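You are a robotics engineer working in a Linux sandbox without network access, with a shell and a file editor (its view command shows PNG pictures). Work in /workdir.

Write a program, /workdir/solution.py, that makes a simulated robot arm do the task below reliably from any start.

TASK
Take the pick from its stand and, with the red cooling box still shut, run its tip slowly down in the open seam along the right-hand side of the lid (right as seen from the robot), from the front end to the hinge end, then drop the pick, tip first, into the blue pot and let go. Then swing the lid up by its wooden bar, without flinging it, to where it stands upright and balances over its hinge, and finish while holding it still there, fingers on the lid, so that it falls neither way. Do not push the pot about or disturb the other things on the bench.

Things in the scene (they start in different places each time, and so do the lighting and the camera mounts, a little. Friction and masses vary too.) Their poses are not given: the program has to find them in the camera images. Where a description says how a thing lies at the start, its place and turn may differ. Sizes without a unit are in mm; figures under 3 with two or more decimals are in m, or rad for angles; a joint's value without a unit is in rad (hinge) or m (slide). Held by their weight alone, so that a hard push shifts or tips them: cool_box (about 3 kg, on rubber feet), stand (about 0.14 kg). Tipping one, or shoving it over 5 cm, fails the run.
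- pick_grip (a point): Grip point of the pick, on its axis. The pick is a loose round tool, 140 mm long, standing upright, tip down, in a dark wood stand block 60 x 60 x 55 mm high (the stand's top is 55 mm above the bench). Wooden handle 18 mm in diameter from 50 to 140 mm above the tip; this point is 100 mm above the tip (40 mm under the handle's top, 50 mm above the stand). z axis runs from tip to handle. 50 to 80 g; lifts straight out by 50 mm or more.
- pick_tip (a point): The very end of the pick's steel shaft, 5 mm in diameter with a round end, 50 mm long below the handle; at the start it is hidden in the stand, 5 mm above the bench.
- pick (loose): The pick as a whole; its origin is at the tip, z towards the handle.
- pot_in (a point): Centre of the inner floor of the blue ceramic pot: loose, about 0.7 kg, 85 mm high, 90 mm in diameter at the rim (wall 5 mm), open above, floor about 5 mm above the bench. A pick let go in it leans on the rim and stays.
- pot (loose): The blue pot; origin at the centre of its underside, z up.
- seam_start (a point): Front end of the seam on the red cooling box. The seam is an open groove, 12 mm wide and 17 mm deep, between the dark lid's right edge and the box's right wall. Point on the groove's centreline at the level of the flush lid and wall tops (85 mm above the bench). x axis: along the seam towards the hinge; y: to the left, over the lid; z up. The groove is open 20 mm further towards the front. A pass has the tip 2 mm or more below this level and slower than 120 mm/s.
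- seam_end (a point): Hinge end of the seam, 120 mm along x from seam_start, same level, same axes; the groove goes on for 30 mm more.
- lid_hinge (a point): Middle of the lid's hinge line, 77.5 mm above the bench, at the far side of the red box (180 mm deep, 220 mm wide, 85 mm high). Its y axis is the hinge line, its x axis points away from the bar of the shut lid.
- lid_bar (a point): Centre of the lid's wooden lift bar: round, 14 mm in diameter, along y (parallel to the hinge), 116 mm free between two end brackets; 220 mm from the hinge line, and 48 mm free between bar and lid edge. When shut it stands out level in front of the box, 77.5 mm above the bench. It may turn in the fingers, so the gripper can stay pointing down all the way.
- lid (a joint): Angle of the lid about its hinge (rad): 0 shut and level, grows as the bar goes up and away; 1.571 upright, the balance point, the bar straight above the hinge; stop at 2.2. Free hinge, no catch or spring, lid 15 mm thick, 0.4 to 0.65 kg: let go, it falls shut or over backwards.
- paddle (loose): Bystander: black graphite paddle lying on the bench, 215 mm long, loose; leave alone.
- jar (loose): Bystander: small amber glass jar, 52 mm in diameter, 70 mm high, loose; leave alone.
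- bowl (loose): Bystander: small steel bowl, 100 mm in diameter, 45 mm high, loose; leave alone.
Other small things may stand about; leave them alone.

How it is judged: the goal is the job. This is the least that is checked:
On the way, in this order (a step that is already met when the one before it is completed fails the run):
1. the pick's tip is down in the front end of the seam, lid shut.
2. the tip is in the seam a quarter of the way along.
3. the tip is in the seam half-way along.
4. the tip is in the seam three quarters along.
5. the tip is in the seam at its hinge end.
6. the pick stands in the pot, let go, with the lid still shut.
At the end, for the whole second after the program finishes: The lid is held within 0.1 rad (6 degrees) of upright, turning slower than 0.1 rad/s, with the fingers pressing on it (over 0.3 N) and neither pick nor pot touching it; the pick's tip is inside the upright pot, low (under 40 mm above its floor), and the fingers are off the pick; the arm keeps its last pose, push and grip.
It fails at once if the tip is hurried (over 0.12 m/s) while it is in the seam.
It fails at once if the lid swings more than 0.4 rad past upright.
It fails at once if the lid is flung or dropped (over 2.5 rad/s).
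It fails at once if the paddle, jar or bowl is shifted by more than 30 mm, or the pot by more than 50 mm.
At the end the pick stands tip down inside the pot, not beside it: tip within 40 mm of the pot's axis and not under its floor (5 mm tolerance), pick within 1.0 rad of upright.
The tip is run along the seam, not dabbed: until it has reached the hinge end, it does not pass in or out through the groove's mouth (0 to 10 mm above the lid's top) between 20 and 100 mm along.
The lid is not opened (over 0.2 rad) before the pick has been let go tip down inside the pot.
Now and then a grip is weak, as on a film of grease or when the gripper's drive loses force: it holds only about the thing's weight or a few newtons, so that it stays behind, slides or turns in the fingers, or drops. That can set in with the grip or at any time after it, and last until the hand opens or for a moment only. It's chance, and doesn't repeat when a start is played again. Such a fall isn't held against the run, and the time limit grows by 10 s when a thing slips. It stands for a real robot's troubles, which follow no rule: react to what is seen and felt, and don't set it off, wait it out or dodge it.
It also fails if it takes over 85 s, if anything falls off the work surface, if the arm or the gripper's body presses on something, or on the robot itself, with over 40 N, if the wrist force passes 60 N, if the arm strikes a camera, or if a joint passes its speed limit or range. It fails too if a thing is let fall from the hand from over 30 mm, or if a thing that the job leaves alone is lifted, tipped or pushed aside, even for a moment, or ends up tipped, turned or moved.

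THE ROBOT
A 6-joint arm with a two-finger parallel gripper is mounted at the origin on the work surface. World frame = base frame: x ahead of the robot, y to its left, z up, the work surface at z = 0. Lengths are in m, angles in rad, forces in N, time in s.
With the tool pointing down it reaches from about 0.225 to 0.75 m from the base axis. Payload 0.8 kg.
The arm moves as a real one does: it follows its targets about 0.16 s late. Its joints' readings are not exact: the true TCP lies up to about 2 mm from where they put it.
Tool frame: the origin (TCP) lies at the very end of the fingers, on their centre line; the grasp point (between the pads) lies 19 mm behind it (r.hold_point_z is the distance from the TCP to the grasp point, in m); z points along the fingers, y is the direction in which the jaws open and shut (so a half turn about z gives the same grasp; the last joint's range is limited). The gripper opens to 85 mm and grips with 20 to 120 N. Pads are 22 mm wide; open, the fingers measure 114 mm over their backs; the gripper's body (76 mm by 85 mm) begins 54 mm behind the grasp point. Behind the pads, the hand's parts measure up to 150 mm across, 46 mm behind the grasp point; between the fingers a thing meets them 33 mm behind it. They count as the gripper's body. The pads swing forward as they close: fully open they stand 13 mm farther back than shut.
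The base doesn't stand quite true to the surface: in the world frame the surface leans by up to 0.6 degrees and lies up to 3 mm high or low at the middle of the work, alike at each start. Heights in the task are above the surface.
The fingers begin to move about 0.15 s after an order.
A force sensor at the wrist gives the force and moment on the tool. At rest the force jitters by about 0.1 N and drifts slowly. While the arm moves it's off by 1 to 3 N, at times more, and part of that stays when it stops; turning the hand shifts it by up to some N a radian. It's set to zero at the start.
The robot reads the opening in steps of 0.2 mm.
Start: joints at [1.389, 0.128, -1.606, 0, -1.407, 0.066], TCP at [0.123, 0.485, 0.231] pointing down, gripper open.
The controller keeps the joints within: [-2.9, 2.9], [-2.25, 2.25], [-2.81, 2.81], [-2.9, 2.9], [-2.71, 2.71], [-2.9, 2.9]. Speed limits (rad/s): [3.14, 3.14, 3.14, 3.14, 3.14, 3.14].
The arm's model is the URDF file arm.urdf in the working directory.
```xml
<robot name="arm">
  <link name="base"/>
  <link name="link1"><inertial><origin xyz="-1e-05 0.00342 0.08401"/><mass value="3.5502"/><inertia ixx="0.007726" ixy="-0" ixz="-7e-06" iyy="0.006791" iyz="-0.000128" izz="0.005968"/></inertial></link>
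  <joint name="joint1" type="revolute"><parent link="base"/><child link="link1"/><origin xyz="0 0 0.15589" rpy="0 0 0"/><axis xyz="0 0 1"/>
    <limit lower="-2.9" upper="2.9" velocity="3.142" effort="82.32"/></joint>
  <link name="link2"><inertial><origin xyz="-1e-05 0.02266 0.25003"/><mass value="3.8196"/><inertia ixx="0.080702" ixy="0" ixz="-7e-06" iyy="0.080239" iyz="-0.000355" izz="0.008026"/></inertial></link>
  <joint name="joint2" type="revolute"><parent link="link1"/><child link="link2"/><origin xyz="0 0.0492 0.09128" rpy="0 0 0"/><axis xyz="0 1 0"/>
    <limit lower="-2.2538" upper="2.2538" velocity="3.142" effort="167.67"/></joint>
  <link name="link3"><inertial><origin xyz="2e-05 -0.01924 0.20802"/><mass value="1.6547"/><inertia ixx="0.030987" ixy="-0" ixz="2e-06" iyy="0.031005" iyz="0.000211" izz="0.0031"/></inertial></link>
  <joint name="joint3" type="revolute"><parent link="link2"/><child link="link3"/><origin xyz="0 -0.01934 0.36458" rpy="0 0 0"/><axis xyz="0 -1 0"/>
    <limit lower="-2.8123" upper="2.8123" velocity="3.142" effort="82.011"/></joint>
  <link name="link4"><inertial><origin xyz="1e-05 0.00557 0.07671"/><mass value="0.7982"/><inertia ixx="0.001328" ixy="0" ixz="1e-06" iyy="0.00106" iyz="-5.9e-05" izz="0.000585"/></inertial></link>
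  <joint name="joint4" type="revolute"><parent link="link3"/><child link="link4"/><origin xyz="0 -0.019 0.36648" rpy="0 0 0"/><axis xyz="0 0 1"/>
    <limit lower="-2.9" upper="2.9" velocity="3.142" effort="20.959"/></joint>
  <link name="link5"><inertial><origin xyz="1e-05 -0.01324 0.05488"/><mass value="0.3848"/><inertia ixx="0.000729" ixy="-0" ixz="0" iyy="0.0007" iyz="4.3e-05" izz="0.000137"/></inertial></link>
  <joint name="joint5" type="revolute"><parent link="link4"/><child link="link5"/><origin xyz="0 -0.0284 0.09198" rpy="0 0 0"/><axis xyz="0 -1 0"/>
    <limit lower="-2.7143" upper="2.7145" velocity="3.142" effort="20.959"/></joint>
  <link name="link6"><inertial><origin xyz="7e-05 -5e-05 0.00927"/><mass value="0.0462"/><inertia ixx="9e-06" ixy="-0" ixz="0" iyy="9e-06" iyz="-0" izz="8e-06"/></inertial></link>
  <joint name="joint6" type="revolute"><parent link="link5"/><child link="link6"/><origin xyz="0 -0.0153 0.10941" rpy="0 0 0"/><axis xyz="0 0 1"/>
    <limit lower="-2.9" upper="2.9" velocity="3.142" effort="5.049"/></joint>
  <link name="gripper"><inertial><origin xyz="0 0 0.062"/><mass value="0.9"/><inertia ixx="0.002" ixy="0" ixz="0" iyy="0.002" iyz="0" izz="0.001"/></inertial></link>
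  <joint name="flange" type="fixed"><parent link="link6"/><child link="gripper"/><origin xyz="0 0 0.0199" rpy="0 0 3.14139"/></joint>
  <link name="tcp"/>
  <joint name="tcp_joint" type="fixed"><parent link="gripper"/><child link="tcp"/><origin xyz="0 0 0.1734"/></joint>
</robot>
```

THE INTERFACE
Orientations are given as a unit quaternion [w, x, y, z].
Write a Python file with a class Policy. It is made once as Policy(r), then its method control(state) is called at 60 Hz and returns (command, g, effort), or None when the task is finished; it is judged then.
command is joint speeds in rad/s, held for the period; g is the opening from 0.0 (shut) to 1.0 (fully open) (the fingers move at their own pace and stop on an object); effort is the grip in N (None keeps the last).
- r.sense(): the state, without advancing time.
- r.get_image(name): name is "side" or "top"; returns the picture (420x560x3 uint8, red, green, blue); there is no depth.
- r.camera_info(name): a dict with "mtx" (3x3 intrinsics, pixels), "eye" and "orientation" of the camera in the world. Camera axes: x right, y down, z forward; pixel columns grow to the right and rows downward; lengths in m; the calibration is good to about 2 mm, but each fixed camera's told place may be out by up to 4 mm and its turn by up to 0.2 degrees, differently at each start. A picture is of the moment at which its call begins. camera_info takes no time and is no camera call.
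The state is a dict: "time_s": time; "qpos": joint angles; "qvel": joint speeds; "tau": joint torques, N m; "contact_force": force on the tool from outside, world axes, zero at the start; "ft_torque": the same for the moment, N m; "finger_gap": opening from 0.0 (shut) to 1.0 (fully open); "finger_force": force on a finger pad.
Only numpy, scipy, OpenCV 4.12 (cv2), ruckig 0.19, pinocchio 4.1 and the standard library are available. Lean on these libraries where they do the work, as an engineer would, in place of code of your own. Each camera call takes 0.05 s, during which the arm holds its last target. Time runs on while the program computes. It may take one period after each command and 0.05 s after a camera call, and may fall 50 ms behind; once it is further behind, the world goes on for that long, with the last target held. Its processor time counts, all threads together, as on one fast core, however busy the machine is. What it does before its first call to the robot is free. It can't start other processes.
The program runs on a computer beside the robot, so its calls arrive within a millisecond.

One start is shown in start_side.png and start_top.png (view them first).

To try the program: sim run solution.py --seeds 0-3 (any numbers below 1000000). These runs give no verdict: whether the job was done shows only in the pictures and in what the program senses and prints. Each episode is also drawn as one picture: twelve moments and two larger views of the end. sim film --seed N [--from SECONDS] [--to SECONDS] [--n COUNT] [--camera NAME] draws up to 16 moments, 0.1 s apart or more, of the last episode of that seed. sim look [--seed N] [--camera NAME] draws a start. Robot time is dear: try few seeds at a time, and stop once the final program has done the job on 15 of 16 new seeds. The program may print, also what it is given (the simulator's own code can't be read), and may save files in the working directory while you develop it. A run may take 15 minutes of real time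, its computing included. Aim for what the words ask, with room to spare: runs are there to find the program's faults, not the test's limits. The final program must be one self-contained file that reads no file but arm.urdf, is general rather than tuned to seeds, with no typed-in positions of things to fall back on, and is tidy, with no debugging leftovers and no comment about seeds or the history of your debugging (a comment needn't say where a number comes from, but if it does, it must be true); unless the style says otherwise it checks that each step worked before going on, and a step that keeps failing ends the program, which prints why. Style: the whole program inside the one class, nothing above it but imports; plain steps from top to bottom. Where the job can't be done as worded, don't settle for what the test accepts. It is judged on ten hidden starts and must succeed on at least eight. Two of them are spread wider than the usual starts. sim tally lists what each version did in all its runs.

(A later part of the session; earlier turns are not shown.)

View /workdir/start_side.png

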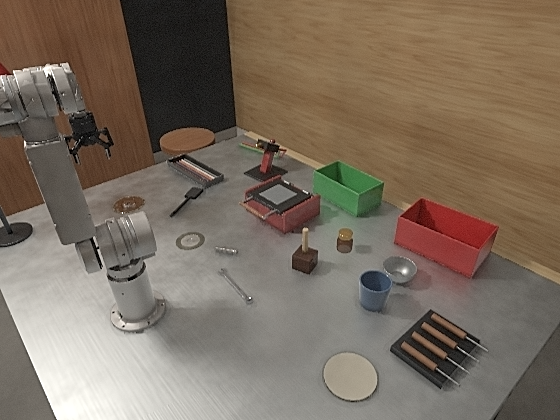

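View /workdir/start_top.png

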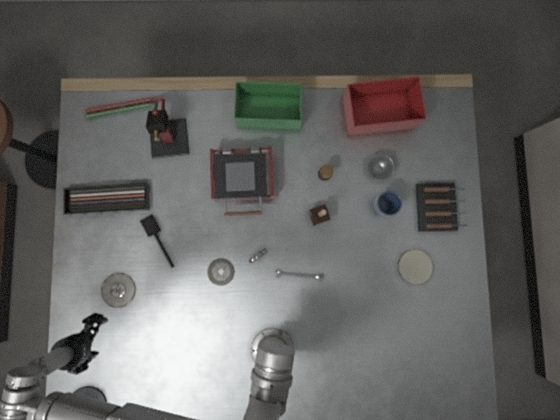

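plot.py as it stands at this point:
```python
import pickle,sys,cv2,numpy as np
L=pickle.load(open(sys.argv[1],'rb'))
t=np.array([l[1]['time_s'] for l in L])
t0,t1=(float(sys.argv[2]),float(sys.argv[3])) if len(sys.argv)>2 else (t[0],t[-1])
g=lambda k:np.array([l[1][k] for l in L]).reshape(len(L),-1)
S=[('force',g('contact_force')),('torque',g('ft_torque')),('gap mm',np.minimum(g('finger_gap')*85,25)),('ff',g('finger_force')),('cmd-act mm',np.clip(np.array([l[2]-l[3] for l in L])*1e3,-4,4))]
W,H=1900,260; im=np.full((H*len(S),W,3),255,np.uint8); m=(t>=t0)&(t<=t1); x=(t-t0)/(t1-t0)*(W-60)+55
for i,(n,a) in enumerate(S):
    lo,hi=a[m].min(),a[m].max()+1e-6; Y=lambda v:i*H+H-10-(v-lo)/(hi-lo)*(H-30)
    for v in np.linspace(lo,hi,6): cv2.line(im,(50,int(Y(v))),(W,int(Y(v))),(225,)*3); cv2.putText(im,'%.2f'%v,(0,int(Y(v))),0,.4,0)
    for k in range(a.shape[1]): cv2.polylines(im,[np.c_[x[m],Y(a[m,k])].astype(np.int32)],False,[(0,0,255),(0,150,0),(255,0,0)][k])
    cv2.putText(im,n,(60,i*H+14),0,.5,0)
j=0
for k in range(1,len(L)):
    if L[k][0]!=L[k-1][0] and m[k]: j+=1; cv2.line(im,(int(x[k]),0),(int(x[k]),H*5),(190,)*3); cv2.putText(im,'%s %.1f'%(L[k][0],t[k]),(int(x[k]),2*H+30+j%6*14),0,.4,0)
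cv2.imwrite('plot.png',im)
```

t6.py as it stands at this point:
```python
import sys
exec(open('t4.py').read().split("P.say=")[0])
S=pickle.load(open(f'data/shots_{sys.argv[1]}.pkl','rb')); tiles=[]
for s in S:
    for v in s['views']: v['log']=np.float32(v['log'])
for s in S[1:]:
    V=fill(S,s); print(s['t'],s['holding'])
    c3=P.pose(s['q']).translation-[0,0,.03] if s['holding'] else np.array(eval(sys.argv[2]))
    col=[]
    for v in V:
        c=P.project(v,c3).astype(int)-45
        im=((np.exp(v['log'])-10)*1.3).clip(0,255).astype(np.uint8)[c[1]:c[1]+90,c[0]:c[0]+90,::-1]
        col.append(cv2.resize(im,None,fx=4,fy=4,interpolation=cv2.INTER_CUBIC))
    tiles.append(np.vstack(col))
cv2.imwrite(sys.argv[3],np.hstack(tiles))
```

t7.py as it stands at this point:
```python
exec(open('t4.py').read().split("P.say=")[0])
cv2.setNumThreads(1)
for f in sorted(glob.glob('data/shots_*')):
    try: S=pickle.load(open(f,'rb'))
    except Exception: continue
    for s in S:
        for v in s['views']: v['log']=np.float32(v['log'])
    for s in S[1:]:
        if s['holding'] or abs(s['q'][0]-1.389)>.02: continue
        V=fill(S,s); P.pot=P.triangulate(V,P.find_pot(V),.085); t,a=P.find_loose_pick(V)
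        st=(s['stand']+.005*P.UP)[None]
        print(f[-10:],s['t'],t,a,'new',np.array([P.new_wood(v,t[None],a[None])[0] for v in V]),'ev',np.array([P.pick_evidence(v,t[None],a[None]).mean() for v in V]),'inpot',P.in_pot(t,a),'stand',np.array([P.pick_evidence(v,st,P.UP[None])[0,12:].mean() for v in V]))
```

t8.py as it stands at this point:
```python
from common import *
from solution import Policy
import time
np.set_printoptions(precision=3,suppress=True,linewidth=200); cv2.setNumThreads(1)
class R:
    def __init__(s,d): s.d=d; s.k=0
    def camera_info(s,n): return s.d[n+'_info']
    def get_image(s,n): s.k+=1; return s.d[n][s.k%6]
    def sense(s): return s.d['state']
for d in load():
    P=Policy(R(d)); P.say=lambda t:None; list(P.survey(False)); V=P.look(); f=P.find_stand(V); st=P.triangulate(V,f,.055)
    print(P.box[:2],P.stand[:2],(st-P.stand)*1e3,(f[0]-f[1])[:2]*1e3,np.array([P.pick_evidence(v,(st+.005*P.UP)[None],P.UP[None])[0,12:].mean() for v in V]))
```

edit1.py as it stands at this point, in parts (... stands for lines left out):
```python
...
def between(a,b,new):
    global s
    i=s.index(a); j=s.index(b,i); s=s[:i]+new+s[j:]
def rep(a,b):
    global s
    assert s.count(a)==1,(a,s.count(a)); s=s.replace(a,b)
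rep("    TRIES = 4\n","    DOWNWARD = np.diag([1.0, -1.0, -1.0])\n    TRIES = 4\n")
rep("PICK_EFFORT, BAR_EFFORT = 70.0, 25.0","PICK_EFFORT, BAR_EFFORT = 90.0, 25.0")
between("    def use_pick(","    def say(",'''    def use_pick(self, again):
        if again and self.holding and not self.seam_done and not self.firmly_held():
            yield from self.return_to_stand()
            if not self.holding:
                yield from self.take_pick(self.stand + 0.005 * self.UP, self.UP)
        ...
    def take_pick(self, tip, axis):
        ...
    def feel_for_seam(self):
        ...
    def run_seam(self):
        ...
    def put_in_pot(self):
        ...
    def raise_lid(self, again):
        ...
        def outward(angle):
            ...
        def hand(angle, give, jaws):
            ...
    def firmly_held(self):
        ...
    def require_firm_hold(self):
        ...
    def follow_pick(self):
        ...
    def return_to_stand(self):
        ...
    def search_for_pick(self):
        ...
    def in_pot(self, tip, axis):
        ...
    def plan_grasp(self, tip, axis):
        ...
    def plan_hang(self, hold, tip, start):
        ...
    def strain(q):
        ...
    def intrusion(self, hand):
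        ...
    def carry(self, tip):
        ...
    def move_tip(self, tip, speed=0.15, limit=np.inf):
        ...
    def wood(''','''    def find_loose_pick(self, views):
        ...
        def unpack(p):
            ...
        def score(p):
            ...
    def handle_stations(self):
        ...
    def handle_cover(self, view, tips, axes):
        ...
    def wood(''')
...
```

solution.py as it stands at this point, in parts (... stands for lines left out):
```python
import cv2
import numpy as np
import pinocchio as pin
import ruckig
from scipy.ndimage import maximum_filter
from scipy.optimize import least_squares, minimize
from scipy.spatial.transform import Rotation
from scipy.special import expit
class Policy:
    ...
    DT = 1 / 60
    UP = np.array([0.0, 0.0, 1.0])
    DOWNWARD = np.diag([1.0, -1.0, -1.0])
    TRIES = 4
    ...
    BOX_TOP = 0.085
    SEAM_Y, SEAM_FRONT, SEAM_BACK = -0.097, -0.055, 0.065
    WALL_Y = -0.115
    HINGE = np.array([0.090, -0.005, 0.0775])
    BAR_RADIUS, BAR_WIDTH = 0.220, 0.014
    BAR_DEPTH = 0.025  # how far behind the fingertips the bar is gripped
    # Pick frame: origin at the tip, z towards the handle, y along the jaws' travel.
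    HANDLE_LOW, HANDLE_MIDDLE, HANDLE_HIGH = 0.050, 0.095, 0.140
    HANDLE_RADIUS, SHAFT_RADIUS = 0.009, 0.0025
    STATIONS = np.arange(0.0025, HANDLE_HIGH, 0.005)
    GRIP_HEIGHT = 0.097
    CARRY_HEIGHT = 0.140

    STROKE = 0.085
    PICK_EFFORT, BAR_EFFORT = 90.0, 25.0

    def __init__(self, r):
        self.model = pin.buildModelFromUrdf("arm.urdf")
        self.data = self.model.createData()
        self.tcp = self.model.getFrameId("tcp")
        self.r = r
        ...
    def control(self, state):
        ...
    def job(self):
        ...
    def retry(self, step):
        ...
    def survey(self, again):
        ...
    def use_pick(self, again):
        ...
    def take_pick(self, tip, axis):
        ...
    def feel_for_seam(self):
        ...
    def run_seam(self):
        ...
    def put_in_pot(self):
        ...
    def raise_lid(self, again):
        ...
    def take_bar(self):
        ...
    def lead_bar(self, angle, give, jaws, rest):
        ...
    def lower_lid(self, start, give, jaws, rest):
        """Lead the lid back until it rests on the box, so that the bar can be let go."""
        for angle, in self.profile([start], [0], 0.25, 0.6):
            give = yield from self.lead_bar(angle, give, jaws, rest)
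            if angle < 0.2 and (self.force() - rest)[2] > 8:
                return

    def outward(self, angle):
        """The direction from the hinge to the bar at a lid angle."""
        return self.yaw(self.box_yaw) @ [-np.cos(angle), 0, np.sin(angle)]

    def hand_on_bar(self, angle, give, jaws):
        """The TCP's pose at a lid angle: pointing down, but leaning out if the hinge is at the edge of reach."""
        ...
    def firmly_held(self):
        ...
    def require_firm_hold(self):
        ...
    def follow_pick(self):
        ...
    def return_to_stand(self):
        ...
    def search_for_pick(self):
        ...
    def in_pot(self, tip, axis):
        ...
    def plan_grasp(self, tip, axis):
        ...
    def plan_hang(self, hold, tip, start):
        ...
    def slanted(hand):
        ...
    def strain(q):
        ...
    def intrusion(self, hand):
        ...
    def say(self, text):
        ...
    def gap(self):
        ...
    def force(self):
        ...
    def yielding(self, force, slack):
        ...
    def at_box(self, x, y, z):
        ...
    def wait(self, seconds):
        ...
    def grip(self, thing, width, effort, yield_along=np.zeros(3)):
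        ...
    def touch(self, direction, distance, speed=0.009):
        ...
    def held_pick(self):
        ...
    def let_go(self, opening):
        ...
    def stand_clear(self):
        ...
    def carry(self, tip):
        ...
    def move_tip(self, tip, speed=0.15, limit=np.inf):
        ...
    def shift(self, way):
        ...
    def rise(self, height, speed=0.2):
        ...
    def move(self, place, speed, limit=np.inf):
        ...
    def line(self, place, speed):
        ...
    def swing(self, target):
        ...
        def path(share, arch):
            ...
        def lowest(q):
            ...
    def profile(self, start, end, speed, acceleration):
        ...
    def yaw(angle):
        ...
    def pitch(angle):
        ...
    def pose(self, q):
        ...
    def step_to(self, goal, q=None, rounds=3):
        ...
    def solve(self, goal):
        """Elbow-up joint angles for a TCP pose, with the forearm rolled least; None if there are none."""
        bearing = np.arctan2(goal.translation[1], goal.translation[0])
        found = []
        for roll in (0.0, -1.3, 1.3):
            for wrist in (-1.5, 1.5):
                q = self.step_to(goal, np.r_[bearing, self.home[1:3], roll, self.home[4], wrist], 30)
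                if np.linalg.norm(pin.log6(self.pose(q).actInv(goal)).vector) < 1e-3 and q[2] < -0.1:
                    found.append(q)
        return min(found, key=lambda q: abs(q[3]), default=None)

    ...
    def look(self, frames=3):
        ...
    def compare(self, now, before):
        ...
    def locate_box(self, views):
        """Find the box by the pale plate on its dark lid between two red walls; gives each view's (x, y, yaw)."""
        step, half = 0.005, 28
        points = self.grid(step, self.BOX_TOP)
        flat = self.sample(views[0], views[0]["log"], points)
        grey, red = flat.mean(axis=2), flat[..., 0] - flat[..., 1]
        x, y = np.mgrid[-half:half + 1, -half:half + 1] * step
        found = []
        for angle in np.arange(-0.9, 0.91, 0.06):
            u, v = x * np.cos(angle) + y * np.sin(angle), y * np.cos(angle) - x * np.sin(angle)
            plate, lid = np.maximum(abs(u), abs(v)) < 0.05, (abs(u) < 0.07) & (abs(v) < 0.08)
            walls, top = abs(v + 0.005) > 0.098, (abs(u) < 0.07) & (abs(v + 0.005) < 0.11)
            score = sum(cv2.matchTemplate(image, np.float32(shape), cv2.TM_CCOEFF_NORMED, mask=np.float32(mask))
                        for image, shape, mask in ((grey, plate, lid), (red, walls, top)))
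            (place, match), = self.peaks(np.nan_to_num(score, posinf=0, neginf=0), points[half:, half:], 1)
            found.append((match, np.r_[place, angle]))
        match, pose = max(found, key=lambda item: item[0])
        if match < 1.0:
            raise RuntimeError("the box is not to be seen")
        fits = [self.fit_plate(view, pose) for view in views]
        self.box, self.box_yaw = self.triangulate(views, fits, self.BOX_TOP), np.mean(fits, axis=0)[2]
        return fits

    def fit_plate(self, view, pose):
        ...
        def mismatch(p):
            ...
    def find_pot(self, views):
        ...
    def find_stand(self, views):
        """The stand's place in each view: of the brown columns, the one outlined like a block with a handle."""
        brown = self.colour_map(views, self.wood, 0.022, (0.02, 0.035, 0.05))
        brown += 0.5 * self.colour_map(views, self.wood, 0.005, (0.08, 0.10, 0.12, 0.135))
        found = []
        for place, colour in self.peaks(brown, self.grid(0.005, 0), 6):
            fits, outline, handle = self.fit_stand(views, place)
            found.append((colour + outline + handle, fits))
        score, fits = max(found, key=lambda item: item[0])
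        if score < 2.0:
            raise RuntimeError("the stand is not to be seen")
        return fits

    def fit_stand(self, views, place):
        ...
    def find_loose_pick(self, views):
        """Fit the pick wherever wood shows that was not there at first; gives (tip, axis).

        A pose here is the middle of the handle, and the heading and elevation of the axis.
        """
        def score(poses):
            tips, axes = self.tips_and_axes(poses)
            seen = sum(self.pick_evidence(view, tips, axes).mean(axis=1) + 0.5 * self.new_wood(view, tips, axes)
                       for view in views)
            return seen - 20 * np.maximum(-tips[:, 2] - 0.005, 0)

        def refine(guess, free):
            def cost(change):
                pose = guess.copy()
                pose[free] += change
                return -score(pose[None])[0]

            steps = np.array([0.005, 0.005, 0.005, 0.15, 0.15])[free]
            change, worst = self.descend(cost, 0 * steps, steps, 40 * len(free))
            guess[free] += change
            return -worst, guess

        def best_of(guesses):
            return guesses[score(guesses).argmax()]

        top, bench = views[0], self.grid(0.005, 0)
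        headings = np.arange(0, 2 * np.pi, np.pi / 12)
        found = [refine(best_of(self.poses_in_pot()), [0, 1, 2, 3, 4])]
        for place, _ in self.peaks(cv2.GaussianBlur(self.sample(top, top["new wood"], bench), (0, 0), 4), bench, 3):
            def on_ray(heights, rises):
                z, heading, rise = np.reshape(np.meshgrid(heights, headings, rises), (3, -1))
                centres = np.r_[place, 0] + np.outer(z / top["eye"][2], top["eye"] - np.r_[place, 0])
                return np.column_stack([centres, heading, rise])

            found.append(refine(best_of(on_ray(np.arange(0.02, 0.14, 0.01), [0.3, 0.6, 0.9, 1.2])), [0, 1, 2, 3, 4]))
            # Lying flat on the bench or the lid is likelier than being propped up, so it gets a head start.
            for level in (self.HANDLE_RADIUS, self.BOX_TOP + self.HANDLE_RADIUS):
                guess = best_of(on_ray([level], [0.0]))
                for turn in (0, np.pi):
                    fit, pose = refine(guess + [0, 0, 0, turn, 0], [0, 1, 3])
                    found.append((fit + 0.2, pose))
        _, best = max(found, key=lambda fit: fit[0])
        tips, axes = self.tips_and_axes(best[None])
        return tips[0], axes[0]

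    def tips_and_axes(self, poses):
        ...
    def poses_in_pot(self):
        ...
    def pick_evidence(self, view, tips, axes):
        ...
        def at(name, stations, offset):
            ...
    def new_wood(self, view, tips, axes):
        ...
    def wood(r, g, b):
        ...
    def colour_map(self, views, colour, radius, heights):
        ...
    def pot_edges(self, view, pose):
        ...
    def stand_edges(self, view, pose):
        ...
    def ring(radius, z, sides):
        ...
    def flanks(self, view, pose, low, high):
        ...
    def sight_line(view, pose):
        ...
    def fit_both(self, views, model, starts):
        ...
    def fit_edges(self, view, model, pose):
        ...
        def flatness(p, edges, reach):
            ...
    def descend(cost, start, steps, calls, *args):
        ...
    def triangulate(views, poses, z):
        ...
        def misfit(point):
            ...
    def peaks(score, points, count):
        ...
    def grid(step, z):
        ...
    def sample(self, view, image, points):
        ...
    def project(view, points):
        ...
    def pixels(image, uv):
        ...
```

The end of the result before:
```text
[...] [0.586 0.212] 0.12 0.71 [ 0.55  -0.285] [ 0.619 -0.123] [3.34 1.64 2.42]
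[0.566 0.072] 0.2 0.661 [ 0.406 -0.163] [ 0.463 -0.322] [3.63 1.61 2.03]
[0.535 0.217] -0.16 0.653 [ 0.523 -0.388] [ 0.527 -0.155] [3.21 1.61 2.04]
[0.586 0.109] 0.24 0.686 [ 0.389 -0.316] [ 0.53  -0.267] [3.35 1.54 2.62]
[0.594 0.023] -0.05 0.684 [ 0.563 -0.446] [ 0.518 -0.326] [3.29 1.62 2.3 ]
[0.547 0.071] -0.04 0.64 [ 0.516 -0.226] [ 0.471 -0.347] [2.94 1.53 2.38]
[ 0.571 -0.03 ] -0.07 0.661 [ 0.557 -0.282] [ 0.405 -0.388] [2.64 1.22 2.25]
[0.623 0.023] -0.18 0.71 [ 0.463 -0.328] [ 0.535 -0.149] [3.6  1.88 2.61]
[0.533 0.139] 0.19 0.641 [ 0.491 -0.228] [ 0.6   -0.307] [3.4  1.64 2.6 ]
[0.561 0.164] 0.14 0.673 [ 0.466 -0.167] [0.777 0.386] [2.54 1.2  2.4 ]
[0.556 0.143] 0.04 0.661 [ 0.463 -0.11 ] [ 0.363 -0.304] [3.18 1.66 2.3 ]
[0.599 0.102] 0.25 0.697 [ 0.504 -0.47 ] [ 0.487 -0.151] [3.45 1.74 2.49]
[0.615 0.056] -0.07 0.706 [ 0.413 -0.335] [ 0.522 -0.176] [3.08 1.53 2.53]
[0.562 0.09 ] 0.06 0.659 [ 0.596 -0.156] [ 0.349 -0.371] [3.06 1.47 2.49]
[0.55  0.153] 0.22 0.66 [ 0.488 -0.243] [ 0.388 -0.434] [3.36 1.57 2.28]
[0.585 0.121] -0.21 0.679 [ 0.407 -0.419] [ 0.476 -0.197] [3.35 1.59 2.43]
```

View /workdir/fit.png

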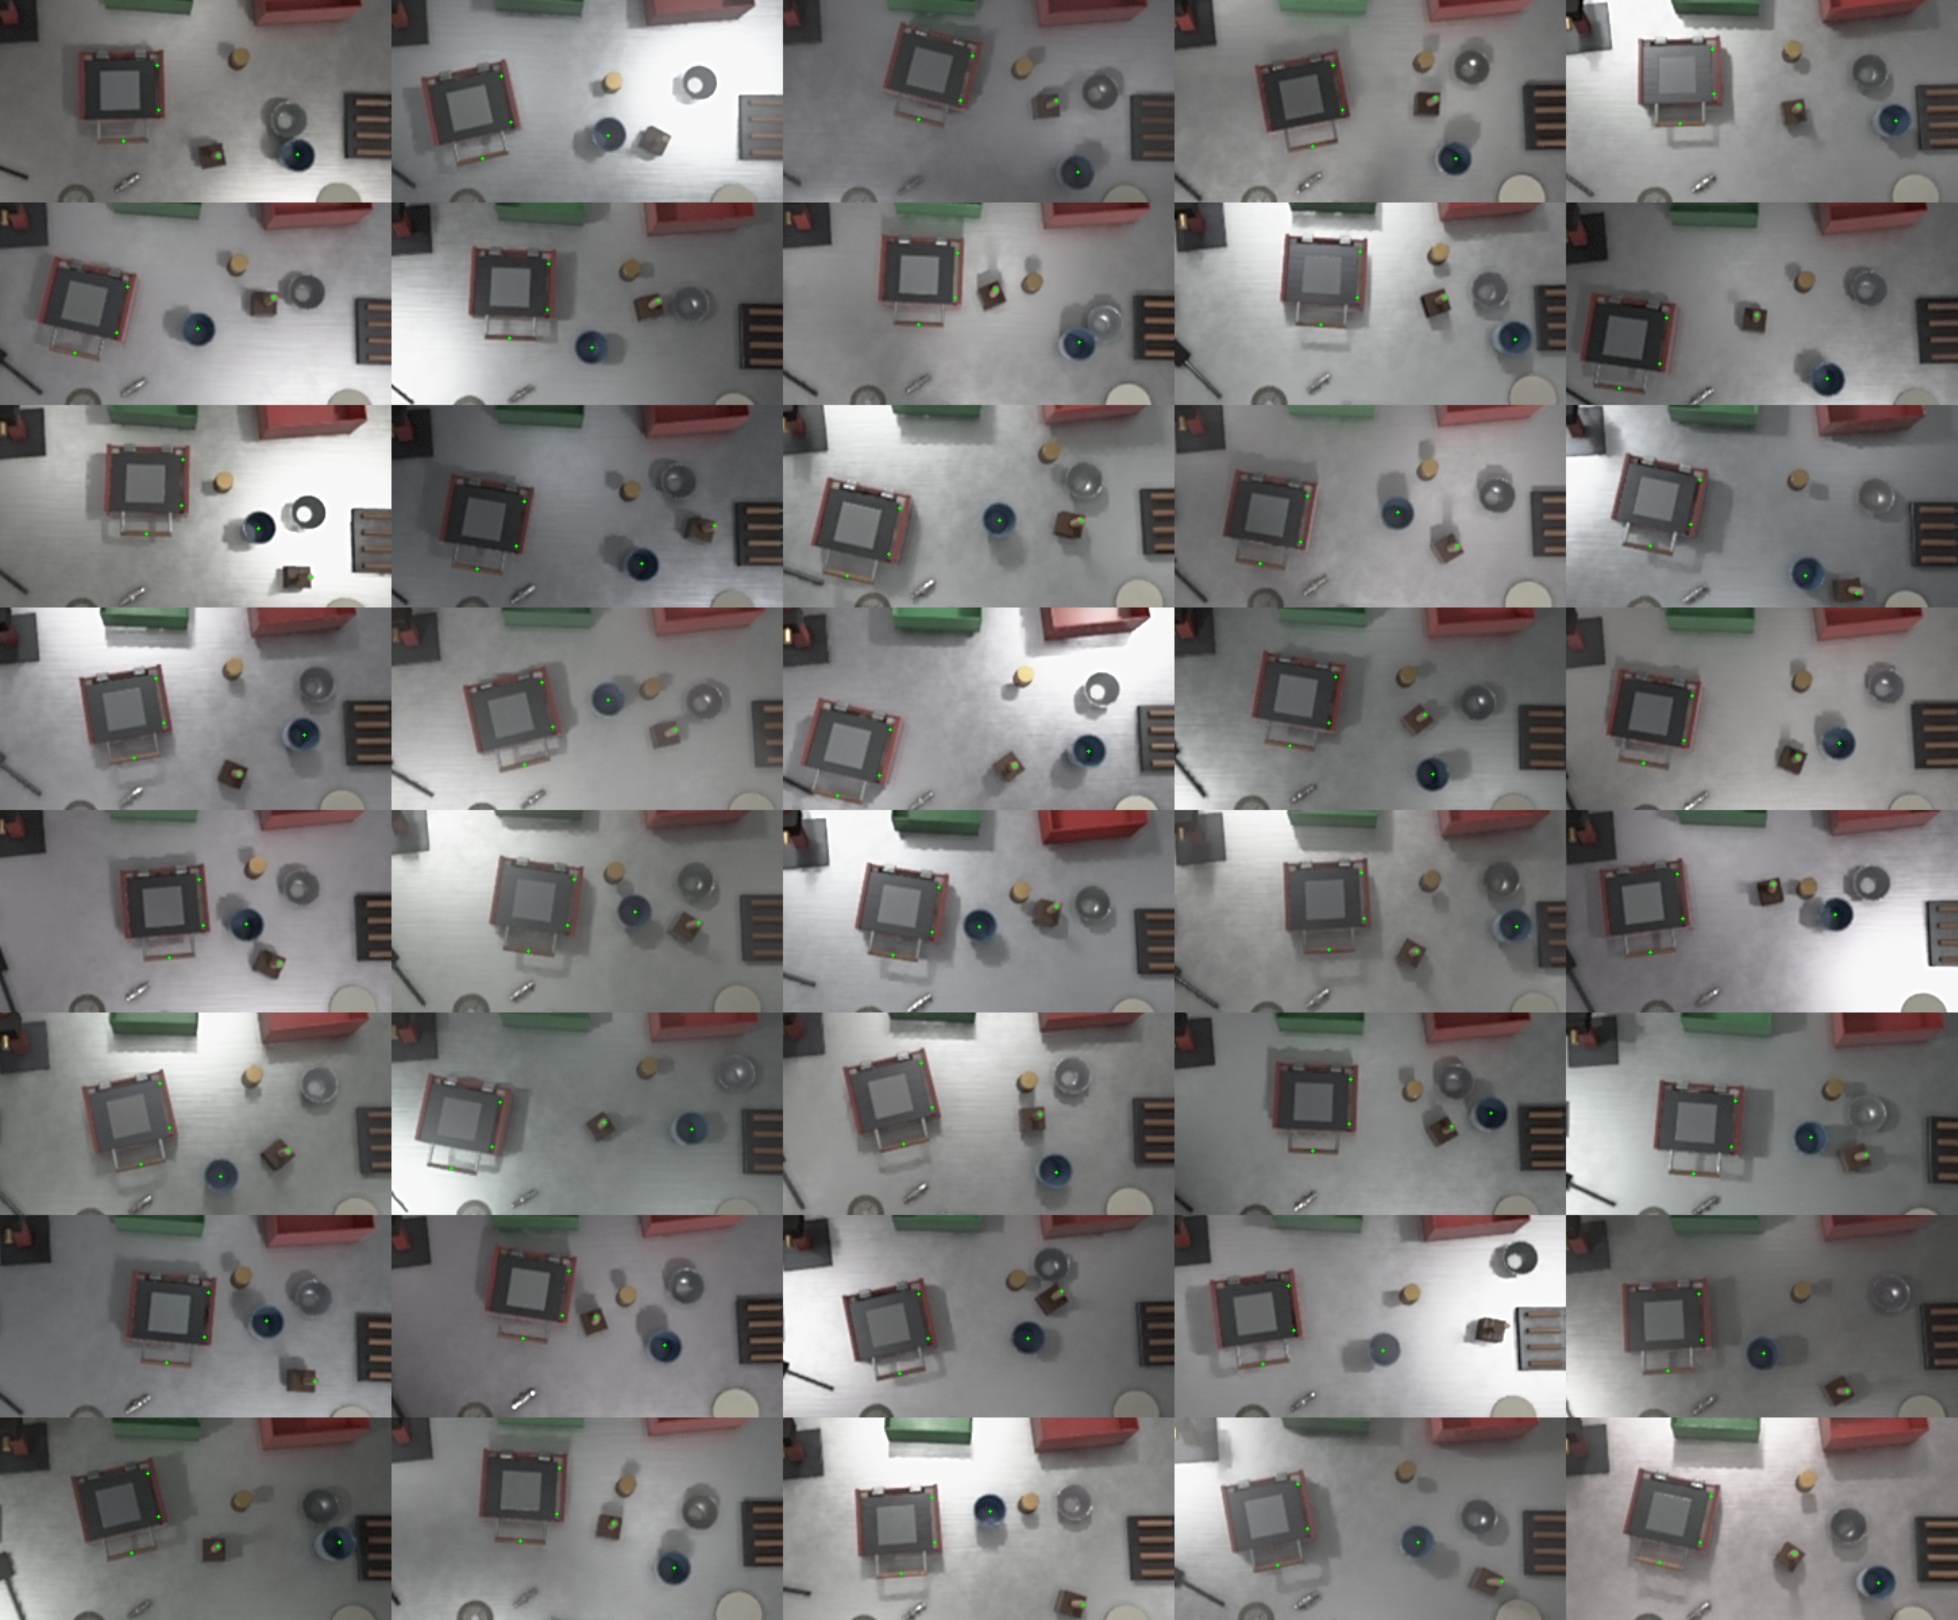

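```bash
cd /workdir; python3 plot.py data/log_6a4381.pkl 36 46; python3 t6.py da6828 '[.43,.09,.05]' a.png
cat > t10.py <<'E'
exec(open('t8.py').read().split("for d in load")[0])
import pickle
from multiprocessing import Pool
def one(d):
    P=Policy(R(d)); V=P.look(); P.locate_box(V)
    brown=P.colour_map(V,P.wood,0.022,(0.02,0.035,0.05))+.5*P.colour_map(V,P.wood,0.005,(0.08,0.10,0.12,0.135))
    g=P.grid(.005,0); brown*=np.linalg.norm(g,axis=2)<.76; out=[]
    for place,c in P.peaks(brown,g,8):
        f,o,h=P.fit_stand(V,place)
        ring=lambda r,z:np.array([a for a,b in P.ring(r,z,12)])[None]
        dark=[np.median(P.sample(v,v['grey'],ring(.085,0)+[*x[:2],0]))-np.median(P.sample(v,v['grey'],ring(.021,.055)+[*x[:2],0])) for v,x in zip(V,f)]
        out.append([*f[0][:2],c,o,h,np.linalg.norm((f[0]-f[1])[:2])*1e3,*dark,abs((f[0][2]-f[1][2]+np.pi/4)%(np.pi/2)-np.pi/4)])
    return np.array(out)
O=Pool(4).map(one,load()); pickle.dump(O,open('cand.pkl','wb'))
for k,o in enumerate(O):
    s=o[:,2:5].sum(1); o=o[np.argsort(-s)]; s=-np.sort(-s); j=[i for i in range(8) if np.linalg.norm(o[i,:2]-o[0,:2])>.03][0]
    print(k,'%.2f'%(s[0]-s[j]),np.round(o[0],2),np.round(o[j],2))
E
python3 t10.py | sort -k2 -n | head -30
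```

View /workdir/plot.png

View /workdir/a.png

View /workdir/pics/film_51_14.png

```text
8.3417 pick
11.8917 None
25 0.20 [ 0.46 -0.31  0.51  1.38  0.93 12.99  0.73  0.46  0.06] [ 0.55  0.53  0.36  1.29  0.96 37.84  0.29 -0.21  0.48]
6 0.32 [ 0.43 -0.41  0.61  1.53  1.27  6.74  0.64  0.67  0.  ] [ 0.43 -0.61  0.58  1.25  1.26 14.02  0.53  0.62  0.07]
57 0.33 [ 0.52 -0.47  0.64  1.58  0.81  5.33  0.95  0.61  0.  ] [ 0.47 -0.59  0.44  1.37  0.89 11.26  0.45  0.1   0.03]
14 0.34 [ 0.6  -0.15  0.66  1.48  1.07  3.99  0.76  0.39  0.07] [ 0.43 -0.62  0.54  1.31  1.01  6.23  0.61  0.8   0.05]
35 0.43 [ 0.51 -0.44  0.72  1.43  1.37  4.69  0.62  0.48  0.02] [ 0.47 -0.59  0.57  1.27  1.25 13.92  0.69  0.07  0.1 ]
41 0.44 [ 0.42 -0.18  0.71  1.37  1.1   2.18  0.6   0.36  0.12] [ 0.55  0.53  0.47  1.35  0.91 13.09  0.32 -0.17  0.03]
18 0.57 [ 0.36 -0.34  0.73  1.53  1.5   2.67  0.72  0.75  0.01] [ 0.43 -0.6   0.61  1.29  1.29 14.29  0.37  0.23  0.04]
54 0.63 [ 0.4  -0.39  0.71  1.42  1.22  2.97  0.8   0.44  0.04] [ 0.43 -0.61  0.53  1.16  1.04 12.77  0.51  0.35  0.04]
30 0.64 [ 0.57 -0.3   0.74  1.67  1.46  2.39  0.66  0.53  0.01] [ 0.47 -0.59  0.56  1.41  1.26  6.23  0.65  0.59  0.07]
60 0.65 [ 0.52 -0.17  0.67  1.55  1.53  2.37  0.81  0.44  0.03] [ 0.47 -0.61  0.58  1.34  1.19 14.57  0.46  0.29  0.02]
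37 0.66 [ 0.44 -0.31  0.66  1.52  1.38  6.09  0.68  0.64  0.01] [ 0.47 -0.61  0.53  1.26  1.11  3.5   0.35 -0.43  0.06]
15 0.68 [ 0.52 -0.17  0.54  1.6   0.97  3.47  0.62  0.45  0.02] [ 0.55  0.52  0.32  1.36  0.75 27.03  0.33 -0.13  0.22]
20 0.69 [ 0.43 -0.37  0.53  1.38  1.02  3.01  0.53  0.61  0.  ] [ 0.47 -0.62  0.44  1.03  0.76 10.52  0.4   0.1   0.  ]
53 0.73 [ 0.47 -0.35  0.73  1.41  1.53  2.49  0.43  0.46  0.03] [ 0.43 -0.61  0.56  1.22  1.15  7.56  0.52  0.3   0.08]
22 0.74 [ 0.47 -0.12  0.48  1.41  1.34  6.28  0.63  0.52  0.02] [ 0.47 -0.61  0.48  1.1   0.91 12.51  0.34 -0.05  0.17]
27 0.82 [ 0.54 -0.27  0.7   1.71  1.52  3.94  0.99  0.73  0.04] [ 0.47 -0.61  0.6   1.33  1.19  4.92  0.62 -0.35  0.05]
40 0.82 [ 0.5  -0.3   0.58  1.48  1.3   8.34  0.53  0.7   0.02] [ 0.47 -0.6   0.5   1.08  0.97 13.13  0.42  0.53  0.16]
43 0.87 [ 0.44 -0.2   0.7   1.86  1.34  3.75  0.92  0.73  0.03] [ 0.47 -0.61  0.56  1.28  1.18 10.96  0.68 -0.32  0.11]
23 0.91 [ 0.6  -0.17  0.67  1.75  1.24  2.56  1.07  0.67  0.05] [ 0.43 -0.62  0.47  1.32  0.96  3.25  0.66  1.05  0.03]
59 0.93 [ 0.49 -0.15  0.69  1.7   1.74 12.86  0.69  0.71  0.01] [ 0.46 -0.6   0.55  1.38  1.29 15.7   0.5   0.11  0.13]
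56 0.97 [ 0.6  -0.31  0.71  1.76  1.64  7.74  0.69  0.73  0.03] [ 0.47 -0.6   0.55  1.34  1.25  7.28  0.63  0.09  0.11]
63 0.97 [ 0.48 -0.2   0.68  1.77  1.59  7.32  0.63  0.72  0.03] [ 0.47 -0.6   0.46  1.36  1.24  3.58  0.75  0.85  0.21]
51 0.98 [ 0.53 -0.27  0.71  1.81  1.54  3.94  0.71  0.75  0.04] [ 0.47 -0.61  0.45  1.37  1.25  3.41  0.47  0.74  0.2 ]
44 0.99 [ 0.4  -0.31  0.71  1.61  1.54  5.99  0.9   0.56  0.02] [ 0.47 -0.62  0.57  1.21  1.09  9.06  0.61 -0.07  0.03]
17 1.02 [ 0.58 -0.2   0.73  1.4   1.56  3.95  0.51  0.47  0.  ] [ 0.46 -0.61  0.51  1.2   0.95 15.92  0.38  0.65  0.17]
10 1.03 [ 0.45 -0.39  0.64  1.61  1.53  6.59  0.87  0.69  0.04] [ 0.46 -0.61  0.57  1.11  1.06 12.56  0.52 -0.13  0.05]
12 1.05 [ 0.53 -0.28  0.67  1.51  1.04  2.54  0.84  0.59  0.02] [ 0.44 -0.58  0.42  1.28  0.47  6.57  0.98  0.5   0.04]
58 1.06 [ 0.36 -0.3   0.71  1.52  1.66  8.16  0.72  0.62  0.06] [ 0.47 -0.61  0.52  1.27  1.04 11.28  0.48  0.22  0.04]
61 1.06 [ 0.35 -0.37  0.5   1.59  1.47  9.66  0.77  0.6   0.04] [ 0.55  0.52  0.36  1.3   0.86 12.91  0.39  0.01  0.18]
4 1.07 [ 0.52 -0.11  0.7   1.61  1.79  3.06  0.8   0.38  0.02] [ 0.46 -0.61  0.55  1.35  1.14 14.97  0.57  0.24  0.09]
```

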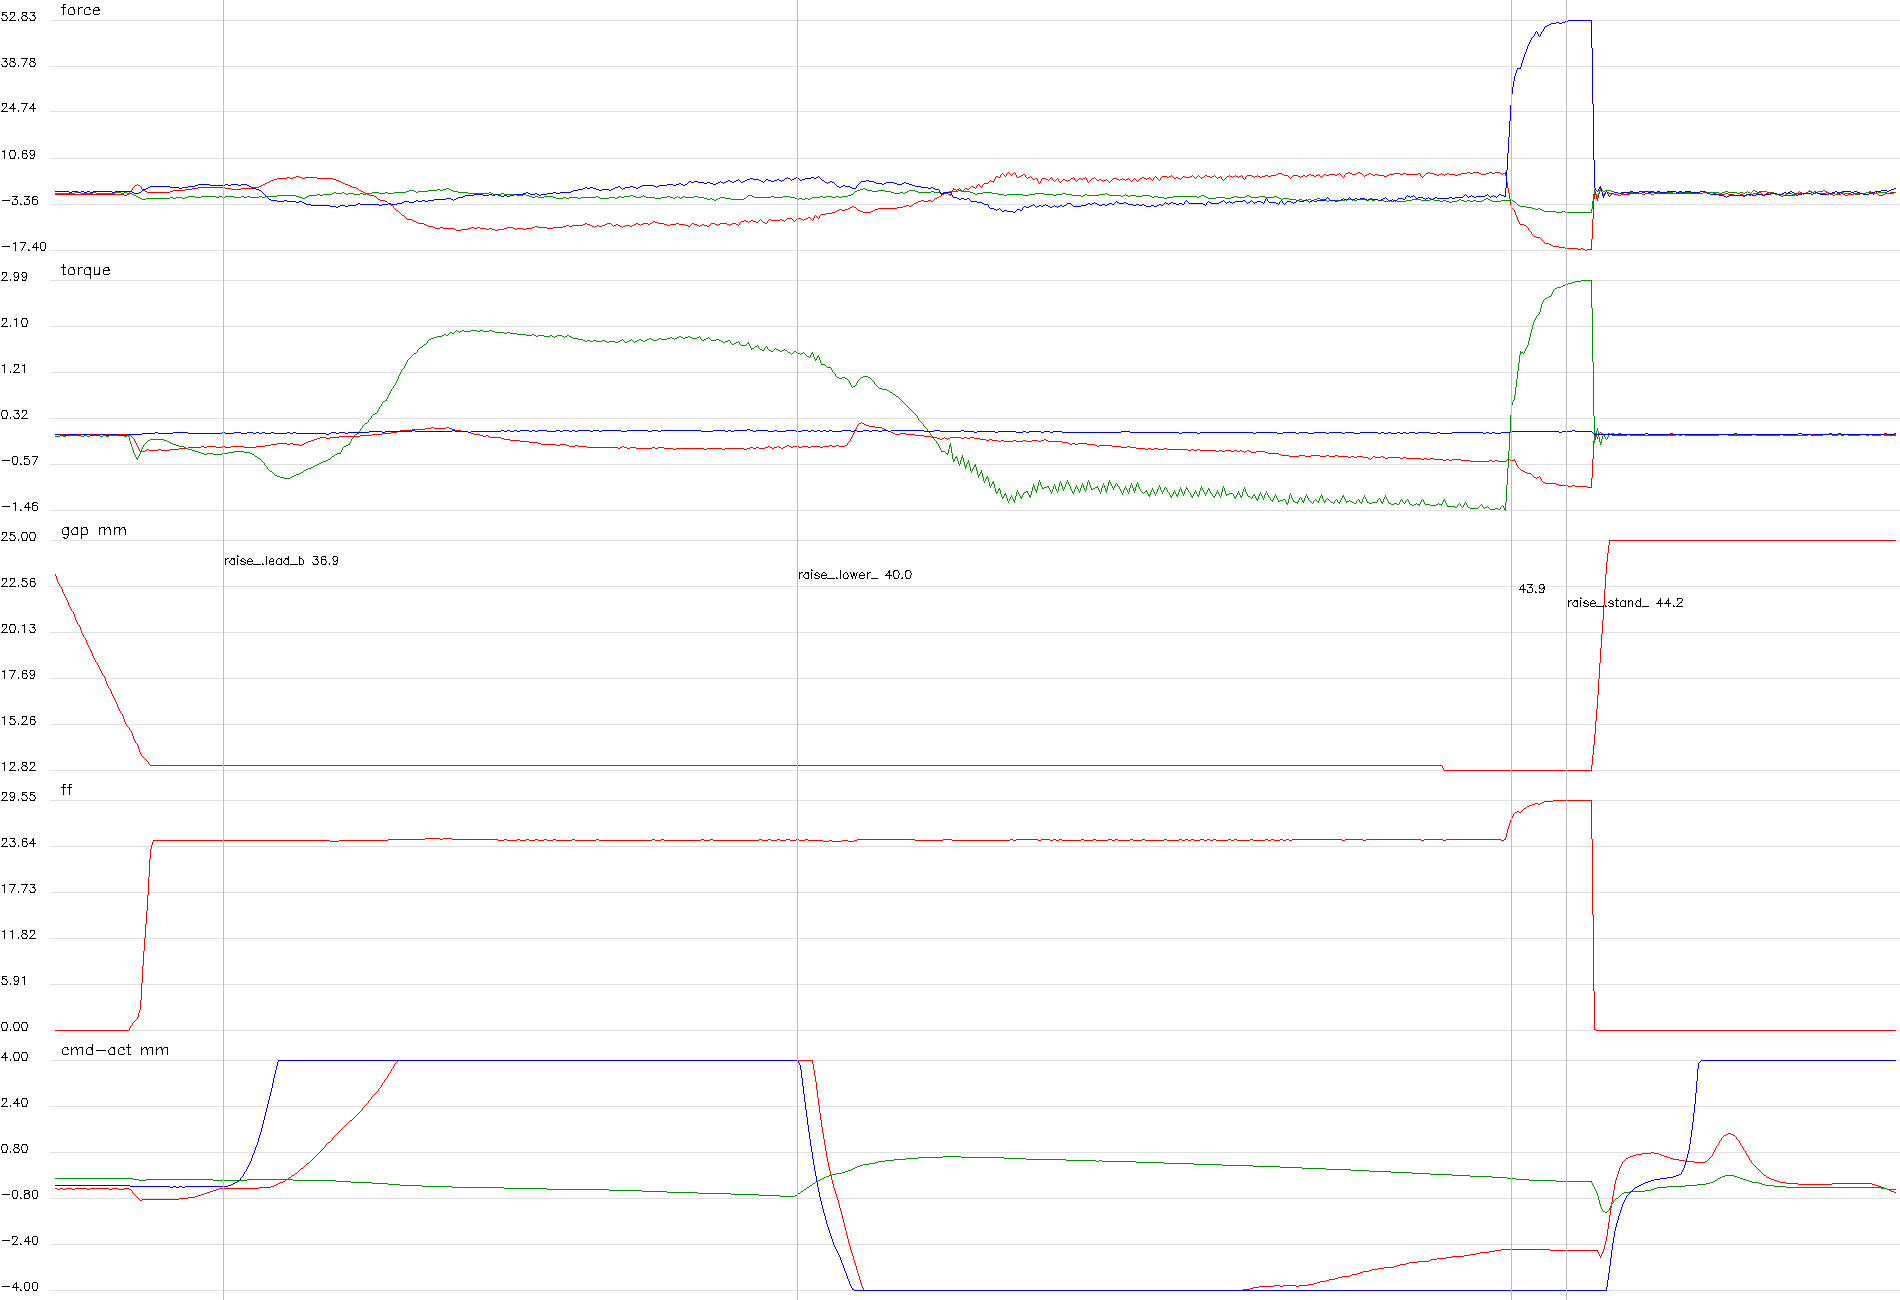

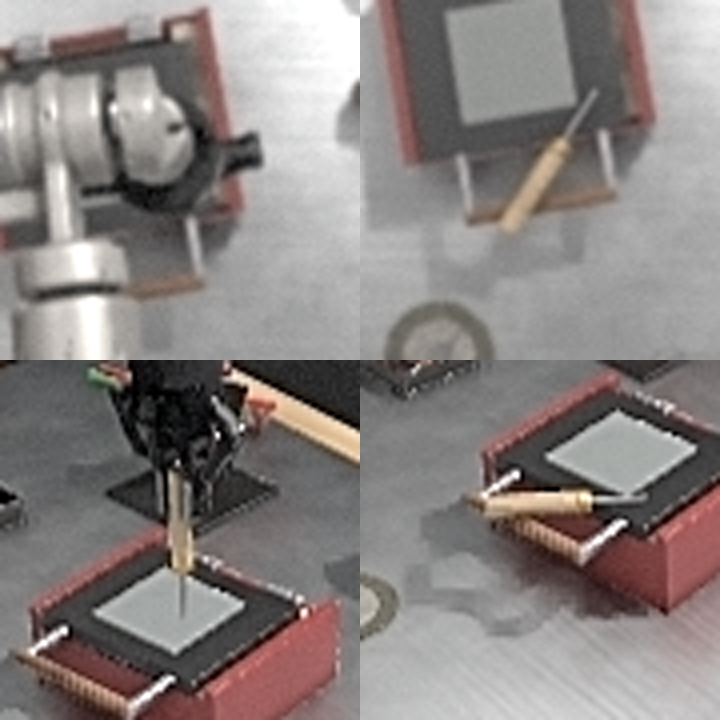

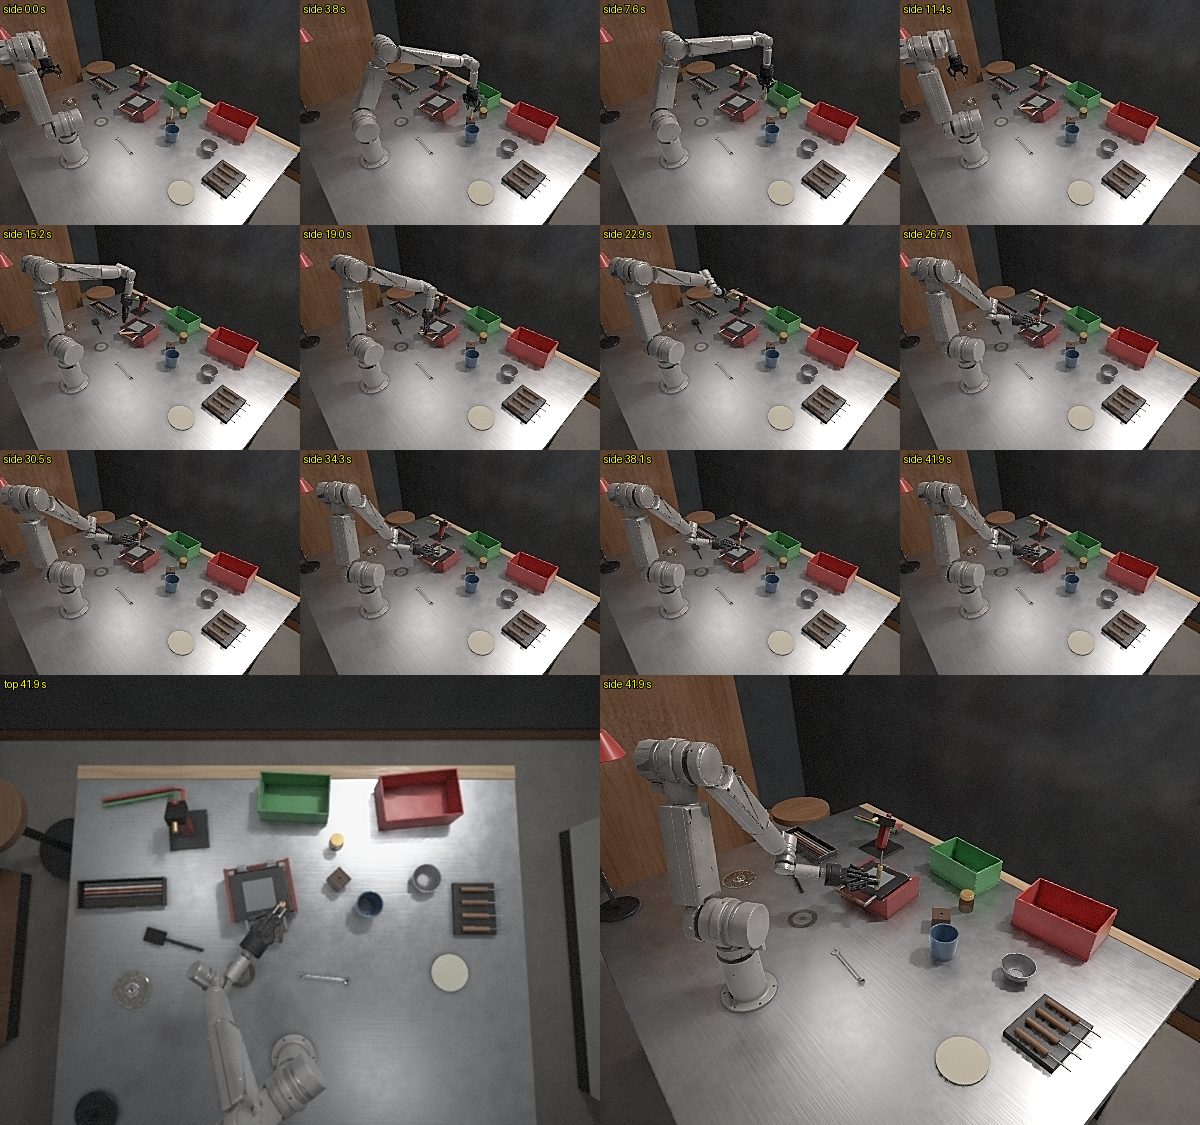

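```bash
cd /workdir; cat > edit10.py <<'E'
exec(open('edit1.py').read().split('rep("    TRIES')[0])
between("        for angle, in self.profile([start], [0], 0.25, 0.6):","    def outward(",'''        near = min(start, 0.16)
        for begin, end, speed in ((start, near, 0.3), (near, -0.02, 0.05)):
            for angle, in self.profile([begin], [end], speed, 0.6):
                give = yield from self.lead_bar(angle, give, jaws, rest)
                if angle < 0.2 and (self.force() - rest)[2] > 4:
                    return

''')
between("        found = []\n        for place, colour in","        score, fits = max(",'''        bench, found = self.grid(0.005, 0), []
        for place, colour in self.peaks(brown * (np.linalg.norm(bench, axis=2) < self.REACH), bench, 8):
            fits, outline, handle = self.fit_stand(views, place)
            block, around = (self.sample(views[0], views[0]["grey"], np.array(self.ring(radius, z, 24)) + [*fits[0][:2], 0])
                             for radius, z in ((0.021, 0.055), (0.062, 0.025)))
            alone = np.clip(np.percentile(around, 30) - np.median(block), -0.4, 0.4)
            found.append((colour + outline + handle + 2 * alone, fits))
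        self.found=found
''')
rep("the one outlined like a block with a handle.","the one most like a lone dark block with a handle.")
rep("    STROKE = 0.085\n","    REACH, STROKE = 0.76, 0.085\n")
between("        headings = np.arange(0, 2 * np.pi, np.pi / 12)","        _, best = max(found",'''        found = [refine(best_of(self.poses_in_pot()), [0, 1, 2, 3, 4])]
        for place, _ in self.peaks(cv2.GaussianBlur(self.sample(top, top["new wood"], bench), (0, 0), 4), bench, 2):
            def around(spread, heights, headings, rises):
                x, y, z, heading, rise = np.reshape(np.meshgrid(spread, spread, heights, headings, rises), (5, -1))
                feet = np.column_stack([x + place[0], y + place[1], 0 * z])
                return np.column_stack([feet + (z / top["eye"][2])[:, None] * (top["eye"] - feet), heading, rise])

            propped = around([-0.005, 0.005], np.arange(0.02, 0.14, 0.01), np.arange(0, 6.28, 0.26), [0.3, 0.6, 0.9, 1.2])
            found.append(refine(best_of(propped), [0, 1, 2, 3, 4]))
            # Lying flat on the bench or the lid is likelier than being propped up, so it gets a head start.
            for level in (self.HANDLE_RADIUS, self.BOX_TOP + self.HANDLE_RADIUS):
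                for half in np.split(np.linspace(0, 2 * np.pi, 72, endpoint=False), 2):
                    fit, pose = refine(best_of(around(np.linspace(-0.015, 0.015, 11), [level], half, [0])), [0, 1, 3])
                    found.append((fit + 0.2, pose))
''')
open('solution.py','w').write(s)
E
python3 edit10.py; time python3 t7.py
cat > t10.py <<'E'
exec(open('t8.py').read().split("for d in load")[0])
from multiprocessing import Pool
def one(d):
    P=Policy(R(d)); V=P.look(); P.find_stand(V); F=sorted(P.found,key=lambda f:-f[0])
    o=[f for f in F if np.linalg.norm((f[1][0]-F[0][1][0])[:2])>.03][0]
    return '%.2f'%(F[0][0]-o[0]),round(F[0][0],2),F[0][1][0][:2],o[1][0][:2]
for k,o in enumerate(Pool(4).map(one,load())): print(k,*o)
E
python3 t10.py | sort -k2 -n | head -8; sed -i '/self.found=found/d' solution.py
```

```text
3bb033.pkl 27.6 [ 0.869 -0.269  0.056] [-0.713 -0.408  0.57 ] new [0.178 0.589] ev [0.122 0.785] inpot False stand [0.878 0.847]
3ec6ec.pkl 42.85 [ 0.576 -0.399  0.003] [0.379 0.389 0.84 ] new [0.896 0.912] ev [0.732 0.493] inpot True stand [0.09  0.021]
4d2b44.pkl 11.75 [ 0.478 -0.018  0.009] [-0.912 -0.409  0.   ] new [0.8   0.923] ev [0.476 0.613] inpot False stand [0.142 0.04 ]
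4d2b44.pkl 24.6167 [ 0.486 -0.015  0.009] [-0.912 -0.411  0.   ] new [0.857 0.926] ev [0.482 0.587] inpot False stand [0.146 0.042]
4d2b44.pkl 62.15 [ 0.497 -0.254  0.008] [0.021 0.009 1.   ] new [0.464 0.686] ev [0.387 0.543] inpot True stand [0.137 0.045]
51fc5b.pkl 14.2667 [ 0.318 -0.076  0.009] [0.832 0.555 0.   ] new [0.739 0.855] ev [0.412 0.643] inpot False stand [0.054 0.092]
51fc5b.pkl 22.0583 [ 0.318 -0.076  0.009] [0.833 0.554 0.   ] new [0.736 0.858] ev [0.41  0.653] inpot False stand [0.065 0.091]
51fc5b.pkl 29.7167 [ 0.317 -0.077  0.009] [0.83  0.557 0.   ] new [0.75  0.859] ev [0.4   0.641] inpot False stand [0.055 0.093]
605dc7.pkl 28.8083 [ 0.65  -0.18   0.009] [-0.938 -0.348  0.   ] new [0.774 0.772] ev [0.444 0.517] inpot False stand [0.207 0.293]
6a4381.pkl 47.9333 [ 0.562 -0.442 -0.005] [0.219 0.343 0.913] new [0.861 0.871] ev [0.815 0.452] inpot True stand [0.068 0.085]
9d88a3.pkl 11.25 [ 0.552 -0.141  0.009] [0.168 0.986 0.   ] new [0.877 0.734] ev [0.469 0.777] inpot False stand [0.159 0.064]
9e5637.pkl 11.3083 [0.437 0.122 0.009] [0.363 0.932 0.   ] new [0.827 0.989] ev [0.536 0.635] inpot False stand [0.186 0.373]
9e5637.pkl 17.8333 [0.436 0.123 0.009] [0.368 0.93  0.   ] new [0.822 0.987] ev [0.517 0.659] inpot False stand [0.193 0.371]
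9e5637.pkl 24.5667 [0.436 0.123 0.009] [0.401 0.916 0.   ] new [0.866 0.989] ev [0.59  0.566] inpot False stand [0.261 0.382]
bc18e8.pkl 23.225 [0.858 0.057 0.009] [-0.79  -0.613  0.   ] new [0.711 0.474] ev [0.157 0.65 ] inpot False stand [0.11  0.116]
bc18e8.pkl 33.9833 [0.761 0.057 0.003] [-0.307 -0.154  0.939] new [0.895 0.   ] ev [0.848 0.203] inpot False stand [0.105 0.107]
bc18e8.pkl 44.175 [ 0.764  0.057 -0.005] [-0.296 -0.141  0.945] new [0.913 0.   ] ev [0.871 0.185] inpot False stand [0.109 0.11 ]
ca2859.pkl 41.9417 [ 0.566 -0.388  0.01 ] [0.578 0.126 0.807] new [0.777 0.932] ev [0.678 0.556] inpot True stand [0.108 0.026]
da6828.pkl 11.8917 [0.352 0.137 0.094] [ 0.861 -0.508  0.   ] new [0.884 0.978] ev [0.522 0.711] inpot False stand [0.148 0.04 ]
6 0.98 4.21 [ 0.434 -0.406] [ 0.468 -0.612]
30 1.02 4.66 [ 0.57  -0.297] [ 0.469 -0.594]
57 1.08 3.83 [ 0.516 -0.468] [0.53  0.549]
14 1.14 4.0 [ 0.597 -0.149] [ 0.432 -0.617]
53 1.17 4.34 [ 0.47  -0.346] [ 0.47 -0.61]
20 1.23 3.73 [ 0.429 -0.372] [0.532 0.531]
37 1.23 4.35 [ 0.436 -0.308] [ 0.473 -0.613]
60 1.28 4.55 [ 0.521 -0.175] [ 0.473 -0.609]

real	1m10.946s
user	1m9.826s
sys	0m1.065s
```

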